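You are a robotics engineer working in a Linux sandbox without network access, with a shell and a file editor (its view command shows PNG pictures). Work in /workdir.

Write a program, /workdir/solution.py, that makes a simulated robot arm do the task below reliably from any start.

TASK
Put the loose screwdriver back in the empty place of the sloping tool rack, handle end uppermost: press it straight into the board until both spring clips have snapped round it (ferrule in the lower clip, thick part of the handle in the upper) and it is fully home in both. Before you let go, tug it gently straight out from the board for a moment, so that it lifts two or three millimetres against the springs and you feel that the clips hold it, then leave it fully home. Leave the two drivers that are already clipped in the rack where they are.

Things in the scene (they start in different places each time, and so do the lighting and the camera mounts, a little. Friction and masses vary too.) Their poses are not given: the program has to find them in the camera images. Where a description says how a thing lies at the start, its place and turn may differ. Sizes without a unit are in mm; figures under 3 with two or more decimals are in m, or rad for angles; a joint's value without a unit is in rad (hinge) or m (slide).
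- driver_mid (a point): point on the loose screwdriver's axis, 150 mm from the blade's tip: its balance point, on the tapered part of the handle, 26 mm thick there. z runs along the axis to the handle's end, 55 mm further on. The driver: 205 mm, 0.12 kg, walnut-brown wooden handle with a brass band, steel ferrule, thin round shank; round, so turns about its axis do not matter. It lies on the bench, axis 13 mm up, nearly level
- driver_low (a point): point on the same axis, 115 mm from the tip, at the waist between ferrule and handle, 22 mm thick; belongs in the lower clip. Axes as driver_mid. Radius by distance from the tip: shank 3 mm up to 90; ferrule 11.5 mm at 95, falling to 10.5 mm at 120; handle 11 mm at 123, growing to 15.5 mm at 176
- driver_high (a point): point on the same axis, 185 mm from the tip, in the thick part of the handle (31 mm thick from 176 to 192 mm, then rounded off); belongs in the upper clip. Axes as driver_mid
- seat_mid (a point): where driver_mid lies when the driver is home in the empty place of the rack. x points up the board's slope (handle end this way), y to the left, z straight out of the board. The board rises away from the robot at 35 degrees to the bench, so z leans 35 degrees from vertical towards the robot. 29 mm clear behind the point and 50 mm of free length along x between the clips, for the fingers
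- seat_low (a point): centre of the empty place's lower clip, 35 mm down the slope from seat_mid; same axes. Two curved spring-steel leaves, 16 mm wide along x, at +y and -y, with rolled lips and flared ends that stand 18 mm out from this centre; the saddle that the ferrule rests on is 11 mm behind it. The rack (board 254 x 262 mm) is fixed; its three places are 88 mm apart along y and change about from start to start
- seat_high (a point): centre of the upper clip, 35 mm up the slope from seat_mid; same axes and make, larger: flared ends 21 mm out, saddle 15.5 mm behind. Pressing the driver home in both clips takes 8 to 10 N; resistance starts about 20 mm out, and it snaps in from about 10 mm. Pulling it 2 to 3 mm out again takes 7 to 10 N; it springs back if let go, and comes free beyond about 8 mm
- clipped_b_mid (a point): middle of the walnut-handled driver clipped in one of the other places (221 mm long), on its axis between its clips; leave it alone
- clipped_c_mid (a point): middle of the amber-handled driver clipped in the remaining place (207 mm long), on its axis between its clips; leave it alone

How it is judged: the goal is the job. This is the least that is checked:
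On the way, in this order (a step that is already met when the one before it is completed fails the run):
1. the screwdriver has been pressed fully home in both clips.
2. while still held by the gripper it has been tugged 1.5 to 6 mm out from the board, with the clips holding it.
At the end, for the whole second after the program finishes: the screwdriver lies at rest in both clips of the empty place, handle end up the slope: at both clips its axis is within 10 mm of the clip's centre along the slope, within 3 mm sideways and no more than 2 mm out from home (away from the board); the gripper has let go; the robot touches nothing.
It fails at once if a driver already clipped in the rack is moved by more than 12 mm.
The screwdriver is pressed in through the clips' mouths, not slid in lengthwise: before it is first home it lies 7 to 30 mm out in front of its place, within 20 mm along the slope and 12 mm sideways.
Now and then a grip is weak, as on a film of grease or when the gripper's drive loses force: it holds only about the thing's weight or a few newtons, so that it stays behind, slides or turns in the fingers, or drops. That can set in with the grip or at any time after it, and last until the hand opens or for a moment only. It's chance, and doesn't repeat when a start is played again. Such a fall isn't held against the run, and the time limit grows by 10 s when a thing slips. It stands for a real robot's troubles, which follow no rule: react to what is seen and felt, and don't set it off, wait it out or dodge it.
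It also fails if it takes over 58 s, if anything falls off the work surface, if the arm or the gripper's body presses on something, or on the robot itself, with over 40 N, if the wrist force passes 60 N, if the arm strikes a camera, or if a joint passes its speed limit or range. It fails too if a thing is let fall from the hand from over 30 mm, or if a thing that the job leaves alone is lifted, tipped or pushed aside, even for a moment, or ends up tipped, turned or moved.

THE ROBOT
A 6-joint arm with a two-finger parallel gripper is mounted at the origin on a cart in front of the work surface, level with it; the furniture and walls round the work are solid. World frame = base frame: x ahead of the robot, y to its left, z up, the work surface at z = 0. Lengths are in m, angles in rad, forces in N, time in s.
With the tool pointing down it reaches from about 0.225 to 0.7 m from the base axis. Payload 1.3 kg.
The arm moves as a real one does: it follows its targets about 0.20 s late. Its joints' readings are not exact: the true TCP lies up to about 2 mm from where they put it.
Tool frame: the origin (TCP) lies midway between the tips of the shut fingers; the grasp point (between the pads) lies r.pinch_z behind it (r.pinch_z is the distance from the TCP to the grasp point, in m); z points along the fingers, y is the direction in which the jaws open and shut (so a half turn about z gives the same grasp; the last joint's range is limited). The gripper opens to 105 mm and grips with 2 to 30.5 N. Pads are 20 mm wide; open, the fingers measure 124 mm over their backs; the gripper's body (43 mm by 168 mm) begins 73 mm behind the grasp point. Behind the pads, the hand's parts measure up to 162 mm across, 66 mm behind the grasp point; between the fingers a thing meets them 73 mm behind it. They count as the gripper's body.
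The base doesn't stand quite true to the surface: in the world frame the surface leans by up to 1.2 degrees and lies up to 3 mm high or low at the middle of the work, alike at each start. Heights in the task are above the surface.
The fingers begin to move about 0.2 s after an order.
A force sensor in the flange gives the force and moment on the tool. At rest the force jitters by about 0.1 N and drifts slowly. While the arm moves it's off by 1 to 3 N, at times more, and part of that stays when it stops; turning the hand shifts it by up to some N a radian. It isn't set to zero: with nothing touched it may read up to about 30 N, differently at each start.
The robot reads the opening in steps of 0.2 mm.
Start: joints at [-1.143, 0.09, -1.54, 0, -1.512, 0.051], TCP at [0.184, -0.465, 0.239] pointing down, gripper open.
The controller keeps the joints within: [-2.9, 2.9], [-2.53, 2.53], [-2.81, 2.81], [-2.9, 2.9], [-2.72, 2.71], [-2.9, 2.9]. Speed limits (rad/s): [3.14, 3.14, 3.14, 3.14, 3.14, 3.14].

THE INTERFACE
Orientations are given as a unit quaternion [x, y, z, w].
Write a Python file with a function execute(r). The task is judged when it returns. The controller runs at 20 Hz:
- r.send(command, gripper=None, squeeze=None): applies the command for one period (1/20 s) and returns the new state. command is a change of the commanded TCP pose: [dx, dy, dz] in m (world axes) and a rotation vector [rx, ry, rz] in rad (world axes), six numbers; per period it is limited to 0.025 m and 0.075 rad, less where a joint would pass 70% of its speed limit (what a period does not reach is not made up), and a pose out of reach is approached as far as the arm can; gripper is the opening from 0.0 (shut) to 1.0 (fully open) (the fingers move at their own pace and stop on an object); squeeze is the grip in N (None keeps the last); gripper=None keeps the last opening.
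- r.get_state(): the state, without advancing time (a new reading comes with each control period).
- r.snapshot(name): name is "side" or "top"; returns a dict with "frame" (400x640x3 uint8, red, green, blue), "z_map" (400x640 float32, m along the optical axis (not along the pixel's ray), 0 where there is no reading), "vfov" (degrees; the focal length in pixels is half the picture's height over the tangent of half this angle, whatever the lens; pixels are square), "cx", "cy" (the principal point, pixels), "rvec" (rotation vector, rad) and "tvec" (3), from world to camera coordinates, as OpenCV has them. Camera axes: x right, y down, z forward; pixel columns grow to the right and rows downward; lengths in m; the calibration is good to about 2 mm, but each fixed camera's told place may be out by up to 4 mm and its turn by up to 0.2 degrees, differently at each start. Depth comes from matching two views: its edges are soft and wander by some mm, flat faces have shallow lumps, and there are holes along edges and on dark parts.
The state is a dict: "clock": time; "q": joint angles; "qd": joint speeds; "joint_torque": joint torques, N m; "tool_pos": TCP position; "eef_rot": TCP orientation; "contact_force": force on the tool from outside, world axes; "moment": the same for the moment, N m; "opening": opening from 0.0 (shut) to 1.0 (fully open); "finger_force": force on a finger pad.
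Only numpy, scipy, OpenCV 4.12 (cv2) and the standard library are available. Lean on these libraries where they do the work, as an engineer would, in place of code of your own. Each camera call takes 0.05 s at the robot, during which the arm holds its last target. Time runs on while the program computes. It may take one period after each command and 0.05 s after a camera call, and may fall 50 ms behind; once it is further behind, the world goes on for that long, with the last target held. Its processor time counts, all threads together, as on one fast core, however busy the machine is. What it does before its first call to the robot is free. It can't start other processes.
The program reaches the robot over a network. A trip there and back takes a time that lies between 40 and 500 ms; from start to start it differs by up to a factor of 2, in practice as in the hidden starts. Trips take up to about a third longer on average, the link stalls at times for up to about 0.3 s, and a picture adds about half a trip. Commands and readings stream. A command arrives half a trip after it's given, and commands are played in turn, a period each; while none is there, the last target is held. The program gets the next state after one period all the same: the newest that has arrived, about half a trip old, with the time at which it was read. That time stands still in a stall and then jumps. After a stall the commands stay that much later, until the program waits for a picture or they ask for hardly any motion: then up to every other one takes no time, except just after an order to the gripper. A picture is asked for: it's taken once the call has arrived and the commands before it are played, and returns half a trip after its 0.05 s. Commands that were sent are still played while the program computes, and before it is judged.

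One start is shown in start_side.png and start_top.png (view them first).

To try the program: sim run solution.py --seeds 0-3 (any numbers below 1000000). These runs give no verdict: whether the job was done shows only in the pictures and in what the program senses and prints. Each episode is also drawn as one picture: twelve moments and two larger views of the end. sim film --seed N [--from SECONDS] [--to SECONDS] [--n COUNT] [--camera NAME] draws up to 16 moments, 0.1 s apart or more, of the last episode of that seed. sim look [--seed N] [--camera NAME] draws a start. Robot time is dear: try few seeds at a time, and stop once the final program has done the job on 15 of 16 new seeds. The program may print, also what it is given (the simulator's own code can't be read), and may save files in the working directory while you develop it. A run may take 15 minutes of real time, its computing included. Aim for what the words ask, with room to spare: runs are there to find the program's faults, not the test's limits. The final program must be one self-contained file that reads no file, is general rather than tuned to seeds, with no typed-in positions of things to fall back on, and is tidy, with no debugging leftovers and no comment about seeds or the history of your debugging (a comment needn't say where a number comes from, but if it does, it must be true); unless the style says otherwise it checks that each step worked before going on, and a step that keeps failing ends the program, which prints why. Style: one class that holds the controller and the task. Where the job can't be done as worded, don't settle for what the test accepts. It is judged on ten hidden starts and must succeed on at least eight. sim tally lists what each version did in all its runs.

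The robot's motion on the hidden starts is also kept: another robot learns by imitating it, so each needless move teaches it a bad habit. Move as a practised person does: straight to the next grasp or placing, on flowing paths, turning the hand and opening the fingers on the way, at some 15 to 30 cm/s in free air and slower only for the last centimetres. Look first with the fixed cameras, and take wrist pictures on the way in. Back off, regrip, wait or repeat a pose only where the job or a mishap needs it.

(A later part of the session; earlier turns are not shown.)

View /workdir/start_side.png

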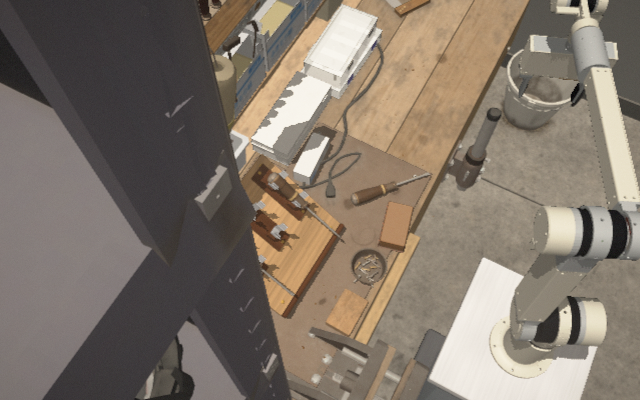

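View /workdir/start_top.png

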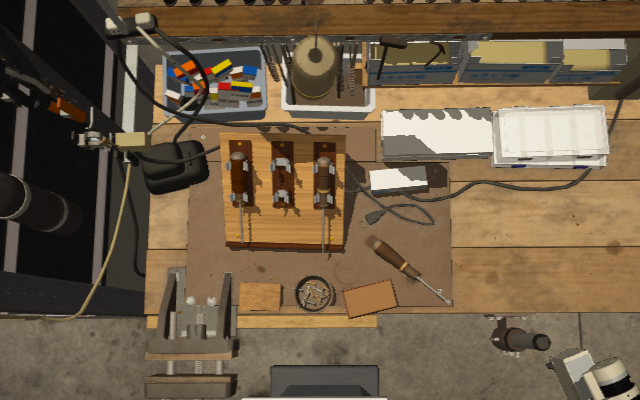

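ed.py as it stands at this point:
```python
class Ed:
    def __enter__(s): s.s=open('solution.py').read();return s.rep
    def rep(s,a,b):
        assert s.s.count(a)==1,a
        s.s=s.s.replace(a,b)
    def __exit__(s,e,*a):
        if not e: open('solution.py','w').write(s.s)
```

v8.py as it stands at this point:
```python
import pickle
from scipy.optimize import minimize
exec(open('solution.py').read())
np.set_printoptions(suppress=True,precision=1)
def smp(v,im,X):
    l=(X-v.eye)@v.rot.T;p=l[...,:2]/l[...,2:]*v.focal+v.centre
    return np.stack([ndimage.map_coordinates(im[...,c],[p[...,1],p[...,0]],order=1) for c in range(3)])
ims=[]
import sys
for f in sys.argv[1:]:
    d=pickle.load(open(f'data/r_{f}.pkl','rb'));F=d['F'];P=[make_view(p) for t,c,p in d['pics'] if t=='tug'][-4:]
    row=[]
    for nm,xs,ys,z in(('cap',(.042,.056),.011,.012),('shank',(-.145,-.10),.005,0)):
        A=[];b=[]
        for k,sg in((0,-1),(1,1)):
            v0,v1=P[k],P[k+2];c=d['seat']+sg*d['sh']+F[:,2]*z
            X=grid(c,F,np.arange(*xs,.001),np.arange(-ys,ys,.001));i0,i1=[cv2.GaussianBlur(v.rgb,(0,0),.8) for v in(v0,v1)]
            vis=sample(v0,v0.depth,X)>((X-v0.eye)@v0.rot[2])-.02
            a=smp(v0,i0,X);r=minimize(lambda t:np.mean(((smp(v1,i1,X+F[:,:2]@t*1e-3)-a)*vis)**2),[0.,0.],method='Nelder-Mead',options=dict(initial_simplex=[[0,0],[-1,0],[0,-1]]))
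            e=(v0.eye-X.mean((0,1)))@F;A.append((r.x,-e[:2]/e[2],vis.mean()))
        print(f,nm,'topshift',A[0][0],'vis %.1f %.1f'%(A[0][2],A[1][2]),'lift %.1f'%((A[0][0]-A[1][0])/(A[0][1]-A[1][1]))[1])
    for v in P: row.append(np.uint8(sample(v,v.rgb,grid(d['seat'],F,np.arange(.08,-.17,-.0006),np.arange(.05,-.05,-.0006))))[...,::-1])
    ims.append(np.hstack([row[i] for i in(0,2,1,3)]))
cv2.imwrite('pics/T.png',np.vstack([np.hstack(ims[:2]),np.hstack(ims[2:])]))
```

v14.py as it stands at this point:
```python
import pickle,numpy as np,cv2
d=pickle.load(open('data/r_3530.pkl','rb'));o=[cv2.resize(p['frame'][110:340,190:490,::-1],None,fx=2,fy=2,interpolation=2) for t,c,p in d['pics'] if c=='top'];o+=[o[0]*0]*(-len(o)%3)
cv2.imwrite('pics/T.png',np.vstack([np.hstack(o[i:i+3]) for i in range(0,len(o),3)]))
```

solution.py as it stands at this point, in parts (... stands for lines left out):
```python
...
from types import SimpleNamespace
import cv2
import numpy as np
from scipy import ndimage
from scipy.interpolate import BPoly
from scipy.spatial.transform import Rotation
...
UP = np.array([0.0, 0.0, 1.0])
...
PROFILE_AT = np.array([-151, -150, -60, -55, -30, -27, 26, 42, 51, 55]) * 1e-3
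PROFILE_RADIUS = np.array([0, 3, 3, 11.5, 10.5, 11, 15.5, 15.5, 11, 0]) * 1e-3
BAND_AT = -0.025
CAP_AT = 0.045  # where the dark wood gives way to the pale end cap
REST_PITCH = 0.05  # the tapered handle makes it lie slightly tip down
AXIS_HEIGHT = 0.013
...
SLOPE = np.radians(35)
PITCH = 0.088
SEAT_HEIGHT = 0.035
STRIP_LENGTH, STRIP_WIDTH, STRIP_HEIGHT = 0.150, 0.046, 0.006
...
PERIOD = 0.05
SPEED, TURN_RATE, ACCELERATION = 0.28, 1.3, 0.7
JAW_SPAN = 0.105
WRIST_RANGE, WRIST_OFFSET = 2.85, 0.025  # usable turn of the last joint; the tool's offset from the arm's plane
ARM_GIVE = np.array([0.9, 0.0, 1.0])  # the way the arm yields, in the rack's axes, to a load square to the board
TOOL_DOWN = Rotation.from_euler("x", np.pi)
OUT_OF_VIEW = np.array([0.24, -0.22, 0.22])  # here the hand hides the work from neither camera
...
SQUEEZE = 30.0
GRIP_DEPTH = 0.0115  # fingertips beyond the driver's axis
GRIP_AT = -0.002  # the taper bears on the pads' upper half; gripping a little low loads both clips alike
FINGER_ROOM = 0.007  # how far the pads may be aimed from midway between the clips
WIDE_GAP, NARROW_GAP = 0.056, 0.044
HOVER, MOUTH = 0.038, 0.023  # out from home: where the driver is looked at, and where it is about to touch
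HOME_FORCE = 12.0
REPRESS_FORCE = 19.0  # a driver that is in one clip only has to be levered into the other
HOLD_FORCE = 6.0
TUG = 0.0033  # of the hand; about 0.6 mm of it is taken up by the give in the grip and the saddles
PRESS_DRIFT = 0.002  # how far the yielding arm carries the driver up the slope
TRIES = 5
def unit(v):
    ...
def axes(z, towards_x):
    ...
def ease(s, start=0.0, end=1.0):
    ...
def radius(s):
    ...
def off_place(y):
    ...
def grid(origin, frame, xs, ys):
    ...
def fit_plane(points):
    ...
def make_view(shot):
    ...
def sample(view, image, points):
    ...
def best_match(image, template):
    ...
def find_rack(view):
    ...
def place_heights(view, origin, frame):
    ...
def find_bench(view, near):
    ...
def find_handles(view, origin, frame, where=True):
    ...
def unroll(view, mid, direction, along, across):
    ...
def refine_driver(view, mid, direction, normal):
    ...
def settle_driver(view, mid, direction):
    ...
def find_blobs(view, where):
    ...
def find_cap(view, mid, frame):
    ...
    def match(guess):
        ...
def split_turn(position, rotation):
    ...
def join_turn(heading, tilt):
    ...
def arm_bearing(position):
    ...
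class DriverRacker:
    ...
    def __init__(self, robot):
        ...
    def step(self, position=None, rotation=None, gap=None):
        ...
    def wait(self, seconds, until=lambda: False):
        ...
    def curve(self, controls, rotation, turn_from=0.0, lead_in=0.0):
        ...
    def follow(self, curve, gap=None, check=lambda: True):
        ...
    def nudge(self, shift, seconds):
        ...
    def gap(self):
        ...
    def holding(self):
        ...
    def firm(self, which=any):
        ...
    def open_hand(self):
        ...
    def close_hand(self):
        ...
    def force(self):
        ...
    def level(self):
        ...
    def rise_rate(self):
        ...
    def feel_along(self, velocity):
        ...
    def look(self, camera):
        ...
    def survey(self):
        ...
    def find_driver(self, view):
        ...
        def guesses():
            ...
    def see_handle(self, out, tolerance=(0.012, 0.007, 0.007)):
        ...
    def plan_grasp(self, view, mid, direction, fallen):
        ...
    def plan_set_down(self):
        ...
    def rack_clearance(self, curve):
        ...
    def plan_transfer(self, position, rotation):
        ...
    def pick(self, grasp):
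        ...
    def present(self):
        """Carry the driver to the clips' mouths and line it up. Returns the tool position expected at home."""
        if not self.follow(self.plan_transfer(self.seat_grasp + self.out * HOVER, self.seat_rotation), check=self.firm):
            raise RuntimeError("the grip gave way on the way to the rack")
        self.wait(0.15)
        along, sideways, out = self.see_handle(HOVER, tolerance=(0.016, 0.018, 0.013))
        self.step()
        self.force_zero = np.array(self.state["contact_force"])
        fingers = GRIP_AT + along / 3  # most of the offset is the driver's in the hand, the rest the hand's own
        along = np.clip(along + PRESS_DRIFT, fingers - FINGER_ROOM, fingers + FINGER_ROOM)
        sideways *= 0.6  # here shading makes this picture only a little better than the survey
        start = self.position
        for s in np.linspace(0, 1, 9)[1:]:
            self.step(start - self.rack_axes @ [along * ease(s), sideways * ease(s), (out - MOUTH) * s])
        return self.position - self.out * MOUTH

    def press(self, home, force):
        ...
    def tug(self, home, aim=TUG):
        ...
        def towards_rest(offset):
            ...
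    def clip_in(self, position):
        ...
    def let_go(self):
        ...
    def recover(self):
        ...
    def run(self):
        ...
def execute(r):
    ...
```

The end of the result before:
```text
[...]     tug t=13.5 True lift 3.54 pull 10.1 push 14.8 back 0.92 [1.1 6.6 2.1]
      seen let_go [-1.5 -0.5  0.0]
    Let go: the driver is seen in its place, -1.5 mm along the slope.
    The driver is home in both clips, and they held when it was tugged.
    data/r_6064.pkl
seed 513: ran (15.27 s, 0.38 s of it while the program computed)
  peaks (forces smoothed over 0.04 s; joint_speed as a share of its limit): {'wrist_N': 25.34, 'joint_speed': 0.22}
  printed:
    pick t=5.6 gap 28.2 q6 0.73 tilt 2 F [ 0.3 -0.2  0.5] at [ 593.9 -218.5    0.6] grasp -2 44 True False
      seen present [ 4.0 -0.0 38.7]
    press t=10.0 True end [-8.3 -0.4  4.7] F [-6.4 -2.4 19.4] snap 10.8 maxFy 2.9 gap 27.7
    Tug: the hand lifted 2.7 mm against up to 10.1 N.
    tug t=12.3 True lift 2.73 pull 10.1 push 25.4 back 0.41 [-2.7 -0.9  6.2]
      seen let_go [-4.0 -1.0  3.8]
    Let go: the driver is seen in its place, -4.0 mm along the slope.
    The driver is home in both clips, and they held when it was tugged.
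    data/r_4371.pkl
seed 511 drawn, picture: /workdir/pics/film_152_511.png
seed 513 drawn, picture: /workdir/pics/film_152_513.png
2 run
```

```bash
cd /workdir && cat > v19.py <<'E'
import pickle,glob
from solution import *
R=[]
for f in sorted(glob.glob('data/r_????.pkl')):
    d=pickle.load(open(f,'rb'));F=d['F'];seat=d['seat']-d['sh']
    P=[p for t,c,p in d['pics'] if t=='present']
    if len(P)!=1: continue
    m=find_cap(make_view(P[0]),seat+F[:,2]*HOVER,F);s=(m-seat)@F*1e3
    L=[l for l in d['log'] if l[0]=='tug']
    if not L: continue
    l=L[0];y=((l[1]-d['seat'])@F)[1]*1e3;fy=((l[3]['contact_force']-l[4])@F)[1]
    R.append((s[1],y,fy,y+fy/1.8))
R=np.array(sorted(R));print(R.round(1));p=np.polyfit(R[:,0],R[:,3],1);print(p,np.std(R[:,3]-np.polyval(p,R[:,0])))
E
python3 v19.py
```

View /workdir/pics/film_152_513.png

```text
[[-11.5   6.   -4.3   3.6]
 [ -8.    6.4   6.1   9.8]
 [ -7.5   4.7   4.8   7.3]
 [ -7.    4.4  -1.8   3.4]
 [ -6.    5.6   6.6   9.3]
 [ -5.5   4.7  -3.8   2.7]
 [ -4.5   3.4   1.8   4.4]
 [ -3.9   4.7   4.6   7.2]
 [ -3.5   1.9  -2.2   0.6]
 [ -3.5   2.5   4.5   5.1]
 [ -2.5   1.7  -2.    0.5]
 [ -2.    1.8   0.8   2.2]
 [ -2.    1.2   2.1   2.3]
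 [ -1.5   1.5  -0.3   1.3]
 [ -1.5   1.3  -0.6   0.9]
 [ -1.    1.3  -1.6   0.4]
 [ -1.    0.3  -4.4  -2.2]
 [ -0.5  -0.3  -8.2  -4.8]
 [ -0.   -2.2  -5.4  -5.2]
 [ -0.   -0.1  -2.5  -1.5]
 [  0.   -0.6  -5.4  -3.6]
 [  0.    0.9   0.9   1.5]
 [  0.5  -0.5  -2.1  -1.7]
 [  1.   -0.5  -1.5  -1.3]
 [  1.5   1.3   5.7   4.4]
 [  2.    0.3   4.3   2.7]
 [  4.5  -0.6   5.3   2.3]
 [  7.   -5.8  -4.1  -8.1]]
[-0.71484556  0.10657652] 3.134435050713143
```

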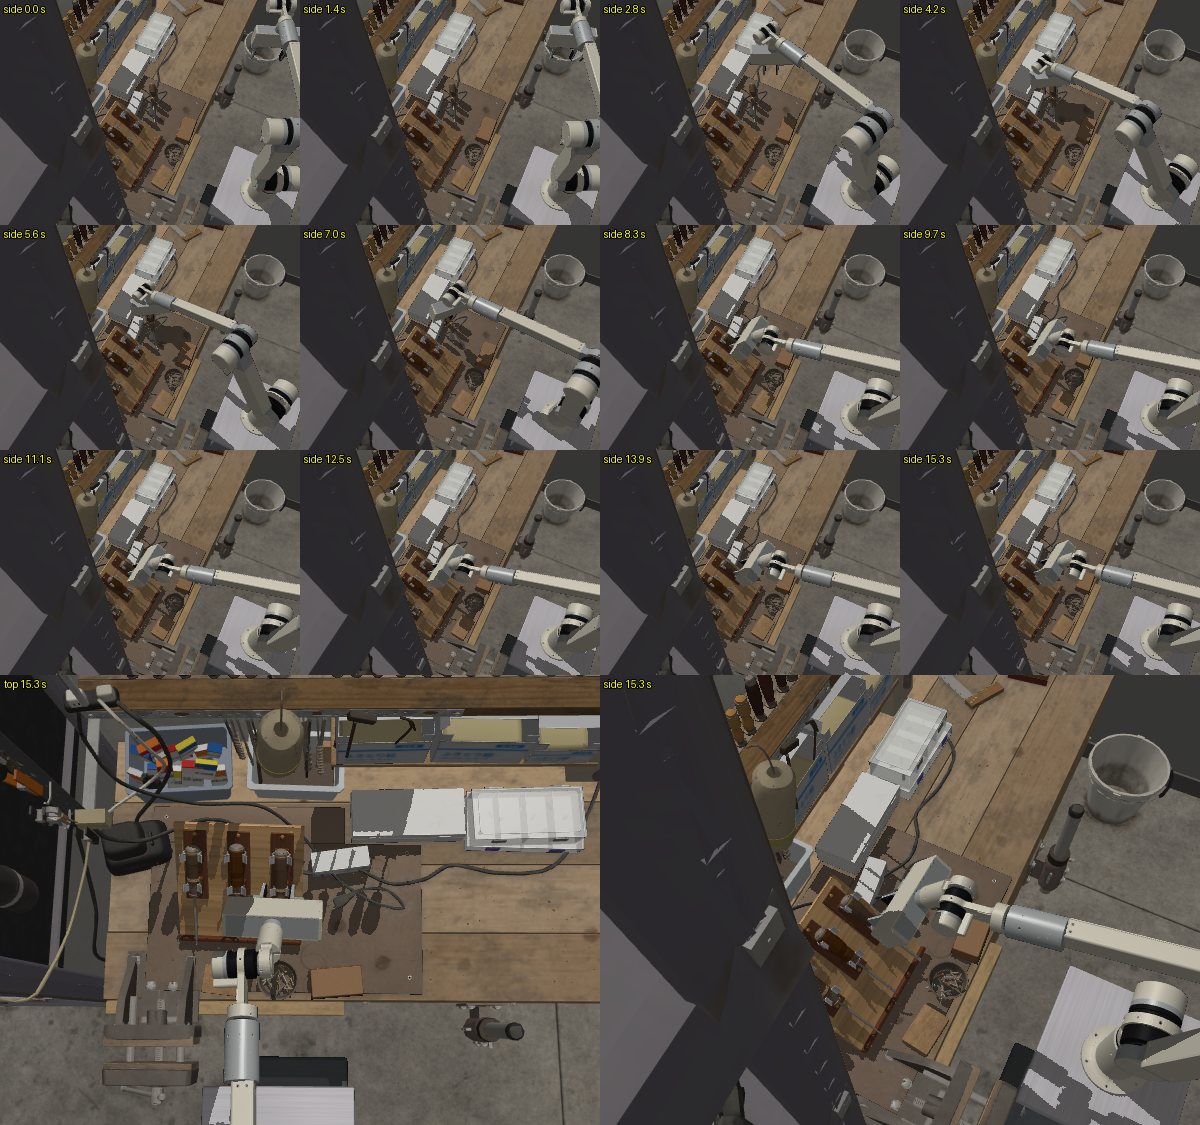

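```bash
cd /workdir && python3 - <<'E'
from ed import Ed
with Ed() as rep: rep("sideways *= 0.6 ","sideways *= 0.7 ")
import pickle,cv2,numpy as np
o=[]
for f in('4371','6064'):
    d=pickle.load(open(f'data/r_{f}.pkl','rb'));a,b=d['pics'][0][2]['frame'],d['pics'][-1][2]['frame']
    o.append(np.hstack([a,b,cv2.absdiff(a,b)*2])[...,::-1])
cv2.imwrite('pics/T.png',np.vstack(o))
E
awk 'length>120' solution.py; sim run solution.py --seeds 600-607
```

View /workdir/pics/T.png

```text
seed 600: ran (14.96 s, 0.46 s of it while the program computed)
  peaks (forces smoothed over 0.04 s; joint_speed as a share of its limit): {'wrist_N': 18.14, 'joint_speed': 0.41}
  printed:
    Tug: the hand lifted 3.0 mm against up to 10.9 N.
    Let go: the driver is seen in its place, -4.5 mm along the slope.
    The driver is home in both clips, and they held when it was tugged.
seed 601: ran (17.82 s, 0.37 s of it while the program computed)
  peaks (forces smoothed over 0.04 s; joint_speed as a share of its limit): {'wrist_N': 21.16, 'joint_speed': 0.44}
  printed:
    Tug: the hand lifted 3.0 mm against up to 11.9 N.
    Let go: the driver is seen in its place, -3.0 mm along the slope.
    The driver is home in both clips, and they held when it was tugged.
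seed 602: ran (15.71 s, 0.42 s of it while the program computed)
  peaks (forces smoothed over 0.04 s; joint_speed as a share of its limit): {'wrist_N': 14.8, 'joint_speed': 0.43}
  printed:
    Tug: the hand lifted 2.7 mm against up to 10.4 N.
    Let go: the driver is seen in its place, +3.0 mm along the slope.
    The driver is home in both clips, and they held when it was tugged.
seed 603: ran (15.8 s, 0.42 s of it while the program computed)
  peaks (forces smoothed over 0.04 s; joint_speed as a share of its limit): {'wrist_N': 16.5, 'joint_speed': 0.47}
  printed:
    Tug: the hand lifted 3.0 mm against up to 9.9 N.
    Let go: the driver is seen in its place, +4.5 mm along the slope.
    The driver is home in both clips, and they held when it was tugged.
seed 604: ran (16.84 s, 0.39 s of it while the program computed)
  peaks (forces smoothed over 0.04 s; joint_speed as a share of its limit): {'wrist_N': 14.3, 'joint_speed': 0.52}
  printed:
    Tug: the hand lifted 2.1 mm against up to 12.0 N.
    Tug: the hand lifted 3.0 mm against up to 12.8 N.
    Let go: the driver is seen in its place, -3.0 mm along the slope.
    The driver is home in both clips, and they held when it was tugged.
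seed 605: ran (15.97 s, 0.46 s of it while the program computed)
  peaks (forces smoothed over 0.04 s; joint_speed as a share of its limit): {'wrist_N': 17.24, 'joint_speed': 0.46}
  printed:
    Tug: the hand lifted 4.0 mm against up to 10.1 N.
    Let go: the driver is seen in its place, -0.5 mm along the slope.
    The driver is home in both clips, and they held when it was tugged.
seed 606: ran (16.84 s, 0.41 s of it while the program computed)
  peaks (forces smoothed over 0.04 s; joint_speed as a share of its limit): {'wrist_N': 14.62, 'joint_speed': 0.55}
  printed:
    Tug: the hand lifted 2.8 mm against up to 10.1 N.
    Let go: the driver is seen in its place, +1.0 mm along the slope.
    The driver is home in both clips, and they held when it was tugged.
seed 607: ran (14.6 s, 0.47 s of it while the program computed)
  peaks (forces smoothed over 0.04 s; joint_speed as a share of its limit): {'wrist_N': 15.26, 'joint_speed': 0.41}
  printed:
    Tug: the hand lifted 3.0 mm against up to 9.9 N.
    Let go: the driver is seen in its place, -3.5 mm along the slope.
    The driver is home in both clips, and they held when it was tugged.
seed 600 drawn, picture: /workdir/pics/film_160_600.png
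seed 601 drawn, picture: /workdir/pics/film_160_601.png
seed 602 drawn, picture: /workdir/pics/film_160_602.png
seed 603 drawn, picture: /workdir/pics/film_160_603.png
seed 604 drawn, picture: /workdir/pics/film_160_604.png
seed 605 drawn, picture: /workdir/pics/film_160_605.png
seed 606 drawn, picture: /workdir/pics/film_160_606.png
seed 607 drawn, picture: /workdir/pics/film_160_607.png
8 run
```

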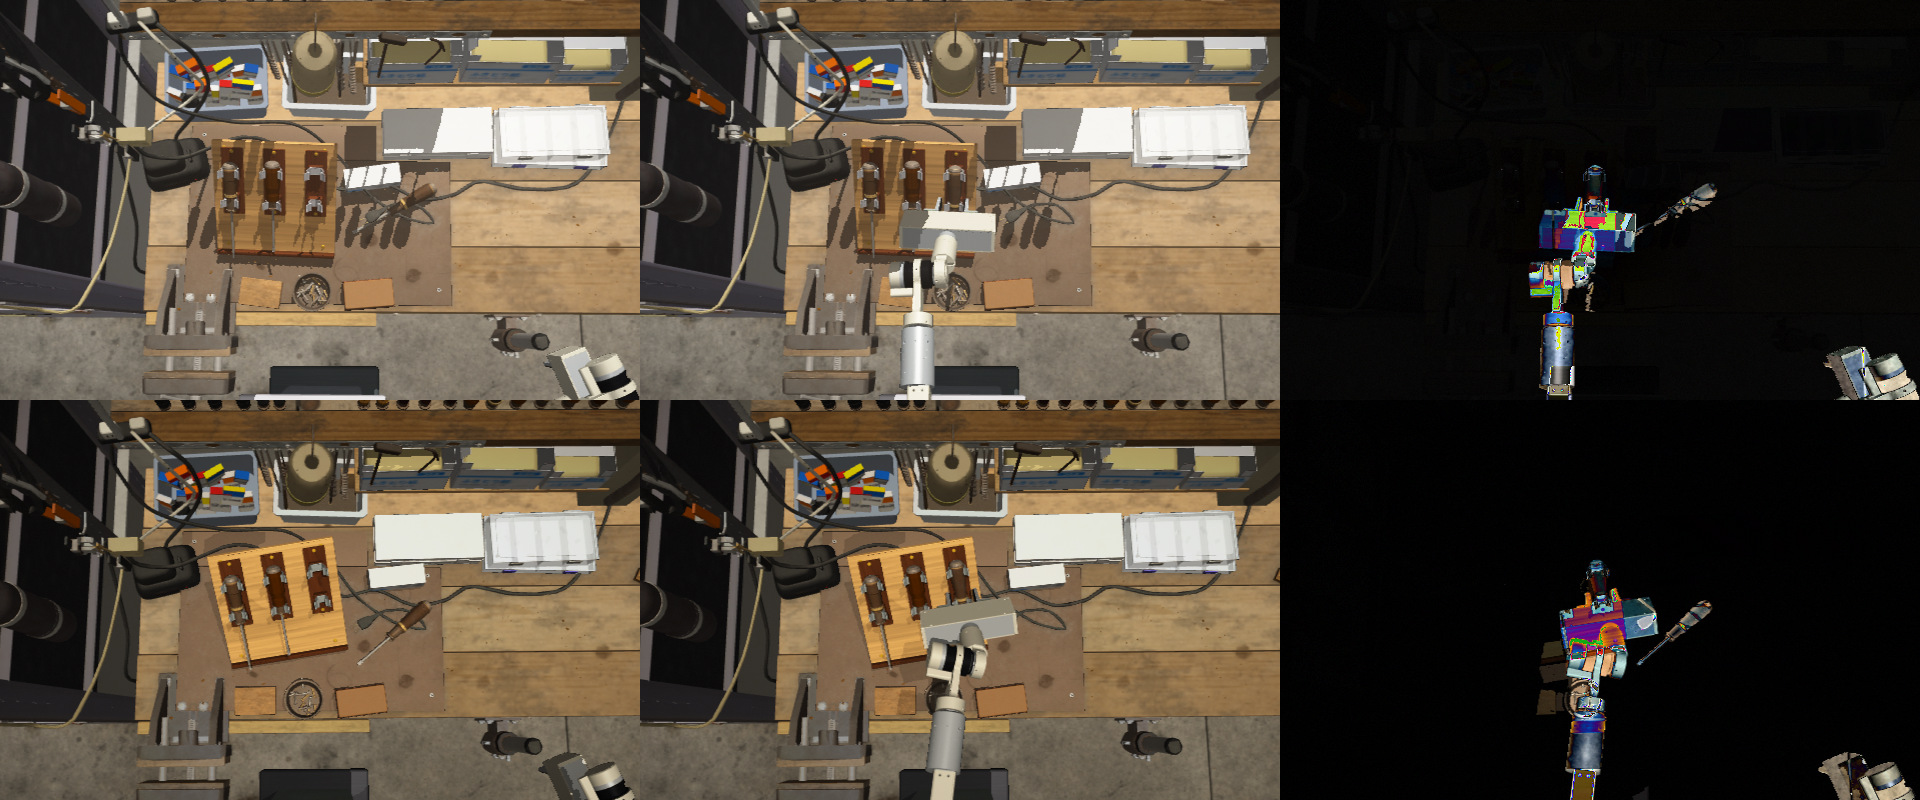

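```bash
cd /workdir && sim run solution.py --seeds 608-615; sim film --seed 600 --n 2 --camera top
```

```text
seed 608: ran (15.43 s, 0.38 s of it while the program computed)
  peaks (forces smoothed over 0.04 s; joint_speed as a share of its limit): {'wrist_N': 15.12, 'joint_speed': 0.34}
  printed:
    Tug: the hand lifted 3.0 mm against up to 10.2 N.
    Let go: the driver is seen in its place, +0.5 mm along the slope.
    The driver is home in both clips, and they held when it was tugged.
seed 609: ran (17.6 s, 0.43 s of it while the program computed)
  peaks (forces smoothed over 0.04 s; joint_speed as a share of its limit): {'wrist_N': 14.46, 'joint_speed': 0.43}
  printed:
    Tug: the hand lifted 3.0 mm against up to 10.3 N.
    Let go: the driver is seen in its place, +2.0 mm along the slope.
    The driver is home in both clips, and they held when it was tugged.
seed 610: ran (14.32 s, 0.39 s of it while the program computed)
  peaks (forces smoothed over 0.04 s; joint_speed as a share of its limit): {'wrist_N': 15.19, 'joint_speed': 0.39}
  printed:
    Tug: the hand lifted 3.2 mm against up to 9.5 N.
    Let go: the driver is seen in its place, -0.5 mm along the slope.
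    The driver is home in both clips, and they held when it was tugged.
seed 611: ran (15.61 s, 0.42 s of it while the program computed)
  peaks (forces smoothed over 0.04 s; joint_speed as a share of its limit): {'wrist_N': 16.1, 'joint_speed': 0.29}
  printed:
    Tug: the hand lifted 3.2 mm against up to 10.7 N.
    Let go: the driver is seen in its place, -1.0 mm along the slope.
    The driver is home in both clips, and they held when it was tugged.
seed 612: ran (14.64 s, 0.41 s of it while the program computed)
  peaks (forces smoothed over 0.04 s; joint_speed as a share of its limit): {'wrist_N': 16.84, 'joint_speed': 0.32}
  printed:
    Tug: the hand lifted 2.5 mm against up to 11.0 N.
    Let go: the driver is seen in its place, +0.0 mm along the slope.
    The driver is home in both clips, and they held when it was tugged.
seed 613: ran (16.49 s, 0.44 s of it while the program computed)
  peaks (forces smoothed over 0.04 s; joint_speed as a share of its limit): {'wrist_N': 22.42, 'joint_speed': 0.52}
  printed:
    Tug: the hand lifted 2.7 mm against up to 9.7 N.
    Let go: the driver is seen in its place, +5.0 mm along the slope.
    The driver is home in both clips, and they held when it was tugged.
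seed 614: ran (16.69 s, 0.42 s of it while the program computed)
  peaks (forces smoothed over 0.04 s; joint_speed as a share of its limit): {'wrist_N': 14.3, 'joint_speed': 0.41}
  printed:
    Tug: the hand lifted 2.9 mm against up to 10.7 N.
    Let go: the driver is seen in its place, +3.5 mm along the slope.
    The driver is home in both clips, and they held when it was tugged.
seed 615: ran (15.7 s, 0.49 s of it while the program computed)
  peaks (forces smoothed over 0.04 s; joint_speed as a share of its limit): {'wrist_N': 14.13, 'joint_speed': 0.44}
  printed:
    Tug: the hand lifted 2.8 mm against up to 10.1 N.
    Let go: the driver is seen in its place, +1.5 mm along the slope.
    The driver is home in both clips, and they held when it was tugged.
seed 608 drawn, picture: /workdir/pics/film_168_608.png
seed 609 drawn, picture: /workdir/pics/film_168_609.png
seed 610 drawn, picture: /workdir/pics/film_168_610.png
seed 611 drawn, picture: /workdir/pics/film_168_611.png
seed 612 drawn, picture: /workdir/pics/film_168_612.png
seed 613 drawn, picture: /workdir/pics/film_168_613.png
seed 614 drawn, picture: /workdir/pics/film_168_614.png
seed 615 drawn, picture: /workdir/pics/film_168_615.png
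8 run
picture: /workdir/pics/part_4_600.png
```

```bash
cd /workdir && for s in $(seq 600 615); do sim film --seed $s --n 2 --camera top; done > films.txt; python3 - <<'E'
import cv2,numpy as np
fs=[l.split()[-1] for l in open('films.txt')];im=cv2.imread(fs[0]);print(im.shape)
A=[];B=[]
for f in fs:
    im=cv2.imread(f);h,w=im.shape[:2];a,b=im[:,:w//2],im[:,w//2:]
    c=lambda x:cv2.resize(x[int(h*.2):int(h*.85),int(w*.06):int(w*.42)],(480,325))
    A.append(c(b));B.append(c(cv2.convertScaleAbs(cv2.absdiff(a,b),alpha=3)))
for n,o in(('T',A),('U',B)): cv2.imwrite(f'pics/{n}.png',np.vstack([np.hstack(o[i:i+4]) for i in range(0,16,4)]))
E
sim tally | tail -15; python3 -m pyflakes solution.py; grep -n -i "seed\|debug\|open(" solution.py
```

View /workdir/pics/T.png

View /workdir/pics/U.png

```text
(450, 1200, 3)
versions 1-12: 92 runs
version 13, dev.py: 8 runs, on seeds 103,201,203-204,208,211,223,229; peak wrist force 19 N, highest fall 1 mm, largest shift of a thing to be left alone 0 mm
version 14, inj.py: 3 runs, on seeds 208,223,229; peak wrist force 19 N, highest fall 36 mm, largest shift of a thing to be left alone 20 mm
version 15, inj.py: 1 runs, on seeds 229; peak wrist force 3 N, highest fall 654 mm, largest shift of a thing to be left alone 890 mm
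version 16, solution.py: 8 runs, on seeds 300-307; peak wrist force 20 N, highest fall 0 mm, largest shift of a thing to be left alone 0 mm
version 17, dev.py: 1 runs, on seeds 305; peak wrist force 21 N, highest fall 0 mm, largest shift of a thing to be left alone 0 mm
version 18, inj.py: 2 runs, on seeds 229,305; peak wrist force 19 N, highest fall 30 mm, largest shift of a thing to be left alone 20 mm
version 19, solution.py: 16 runs, on seeds 400-415; peak wrist force 24 N, highest fall 0 mm, largest shift of a thing to be left alone 0 mm
version 20, dev.py: 1 runs, on seeds 400; peak wrist force 14 N, highest fall 0 mm, largest shift of a thing to be left alone 0 mm
version 21, solution.py: 16 runs, on seeds 500-515; peak wrist force 22 N, highest fall 8 mm, largest shift of a thing to be left alone 11 mm
version 22, dev.py: 2 runs, on seeds 511,513; peak wrist force 24 N, highest fall 4 mm, largest shift of a thing to be left alone 11 mm
version 23, dev.py: 2 runs, on seeds 511,513; peak wrist force 25 N, highest fall 0 mm, largest shift of a thing to be left alone 0 mm
version 24, solution.py as it stands: 16 runs, on seeds 600-615; peak wrist force 22 N, highest fall 0 mm, largest shift of a thing to be left alone 0 mm
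```

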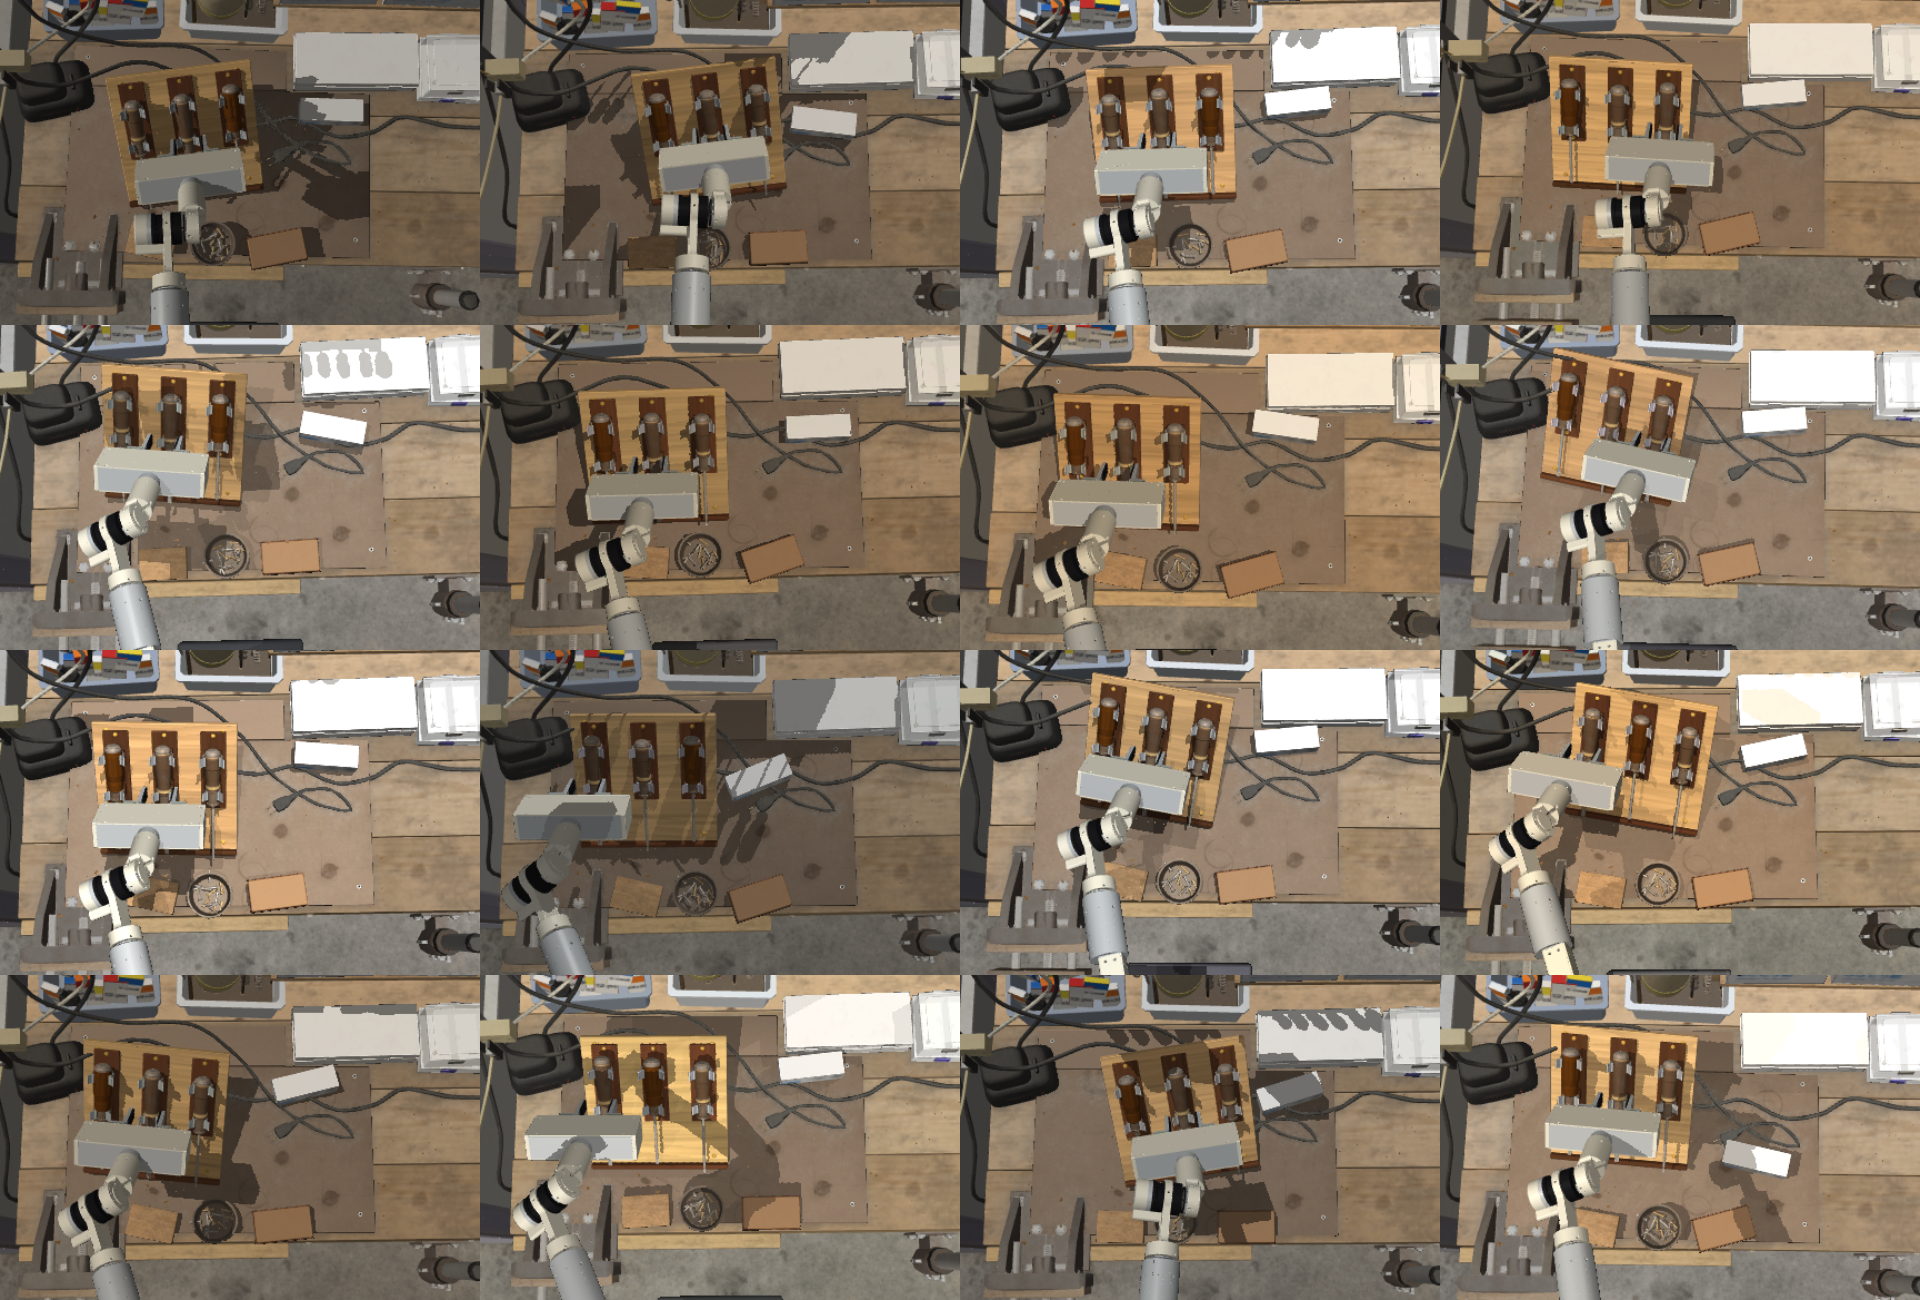

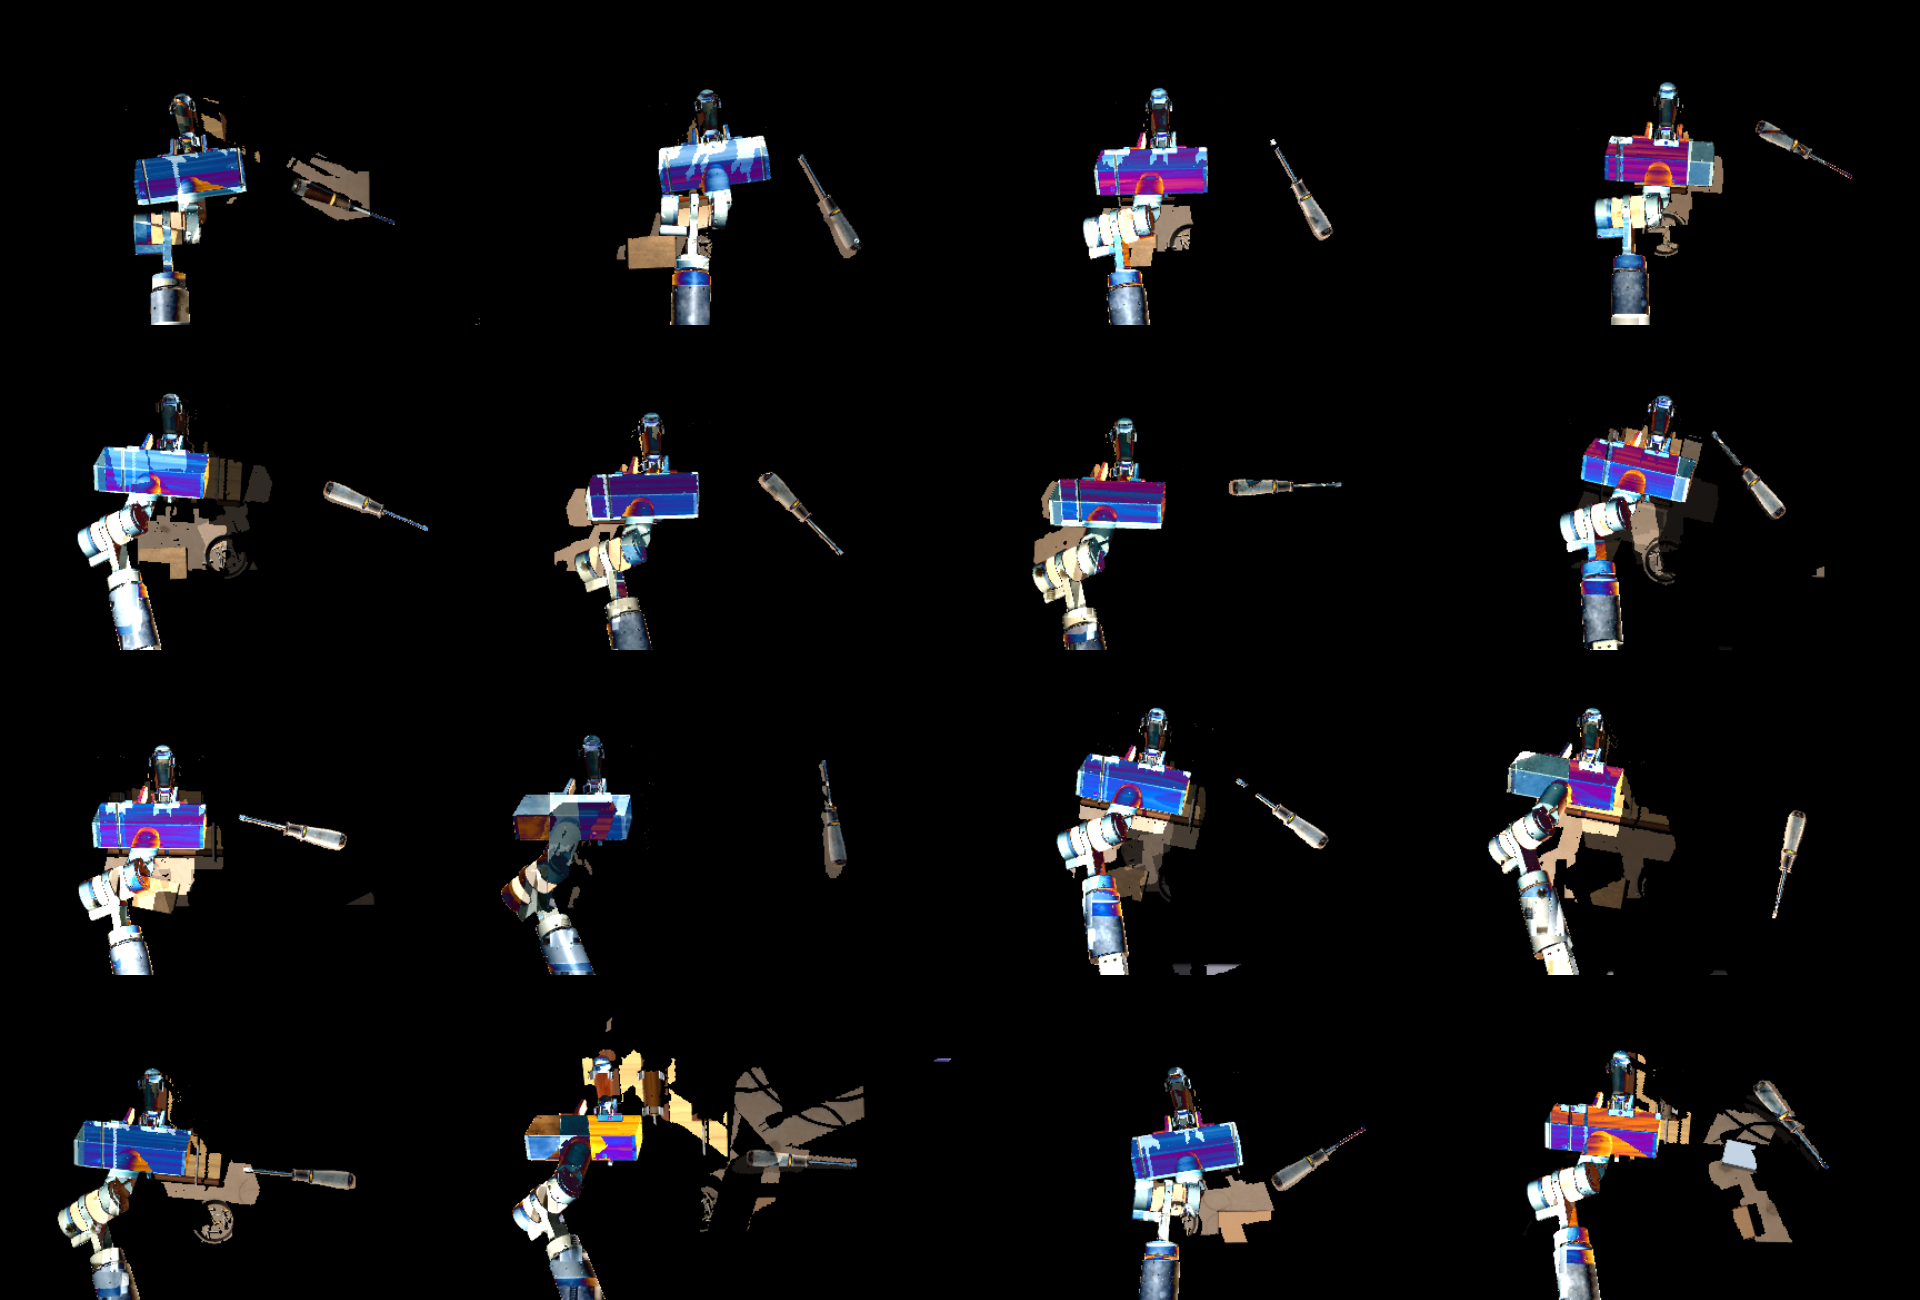

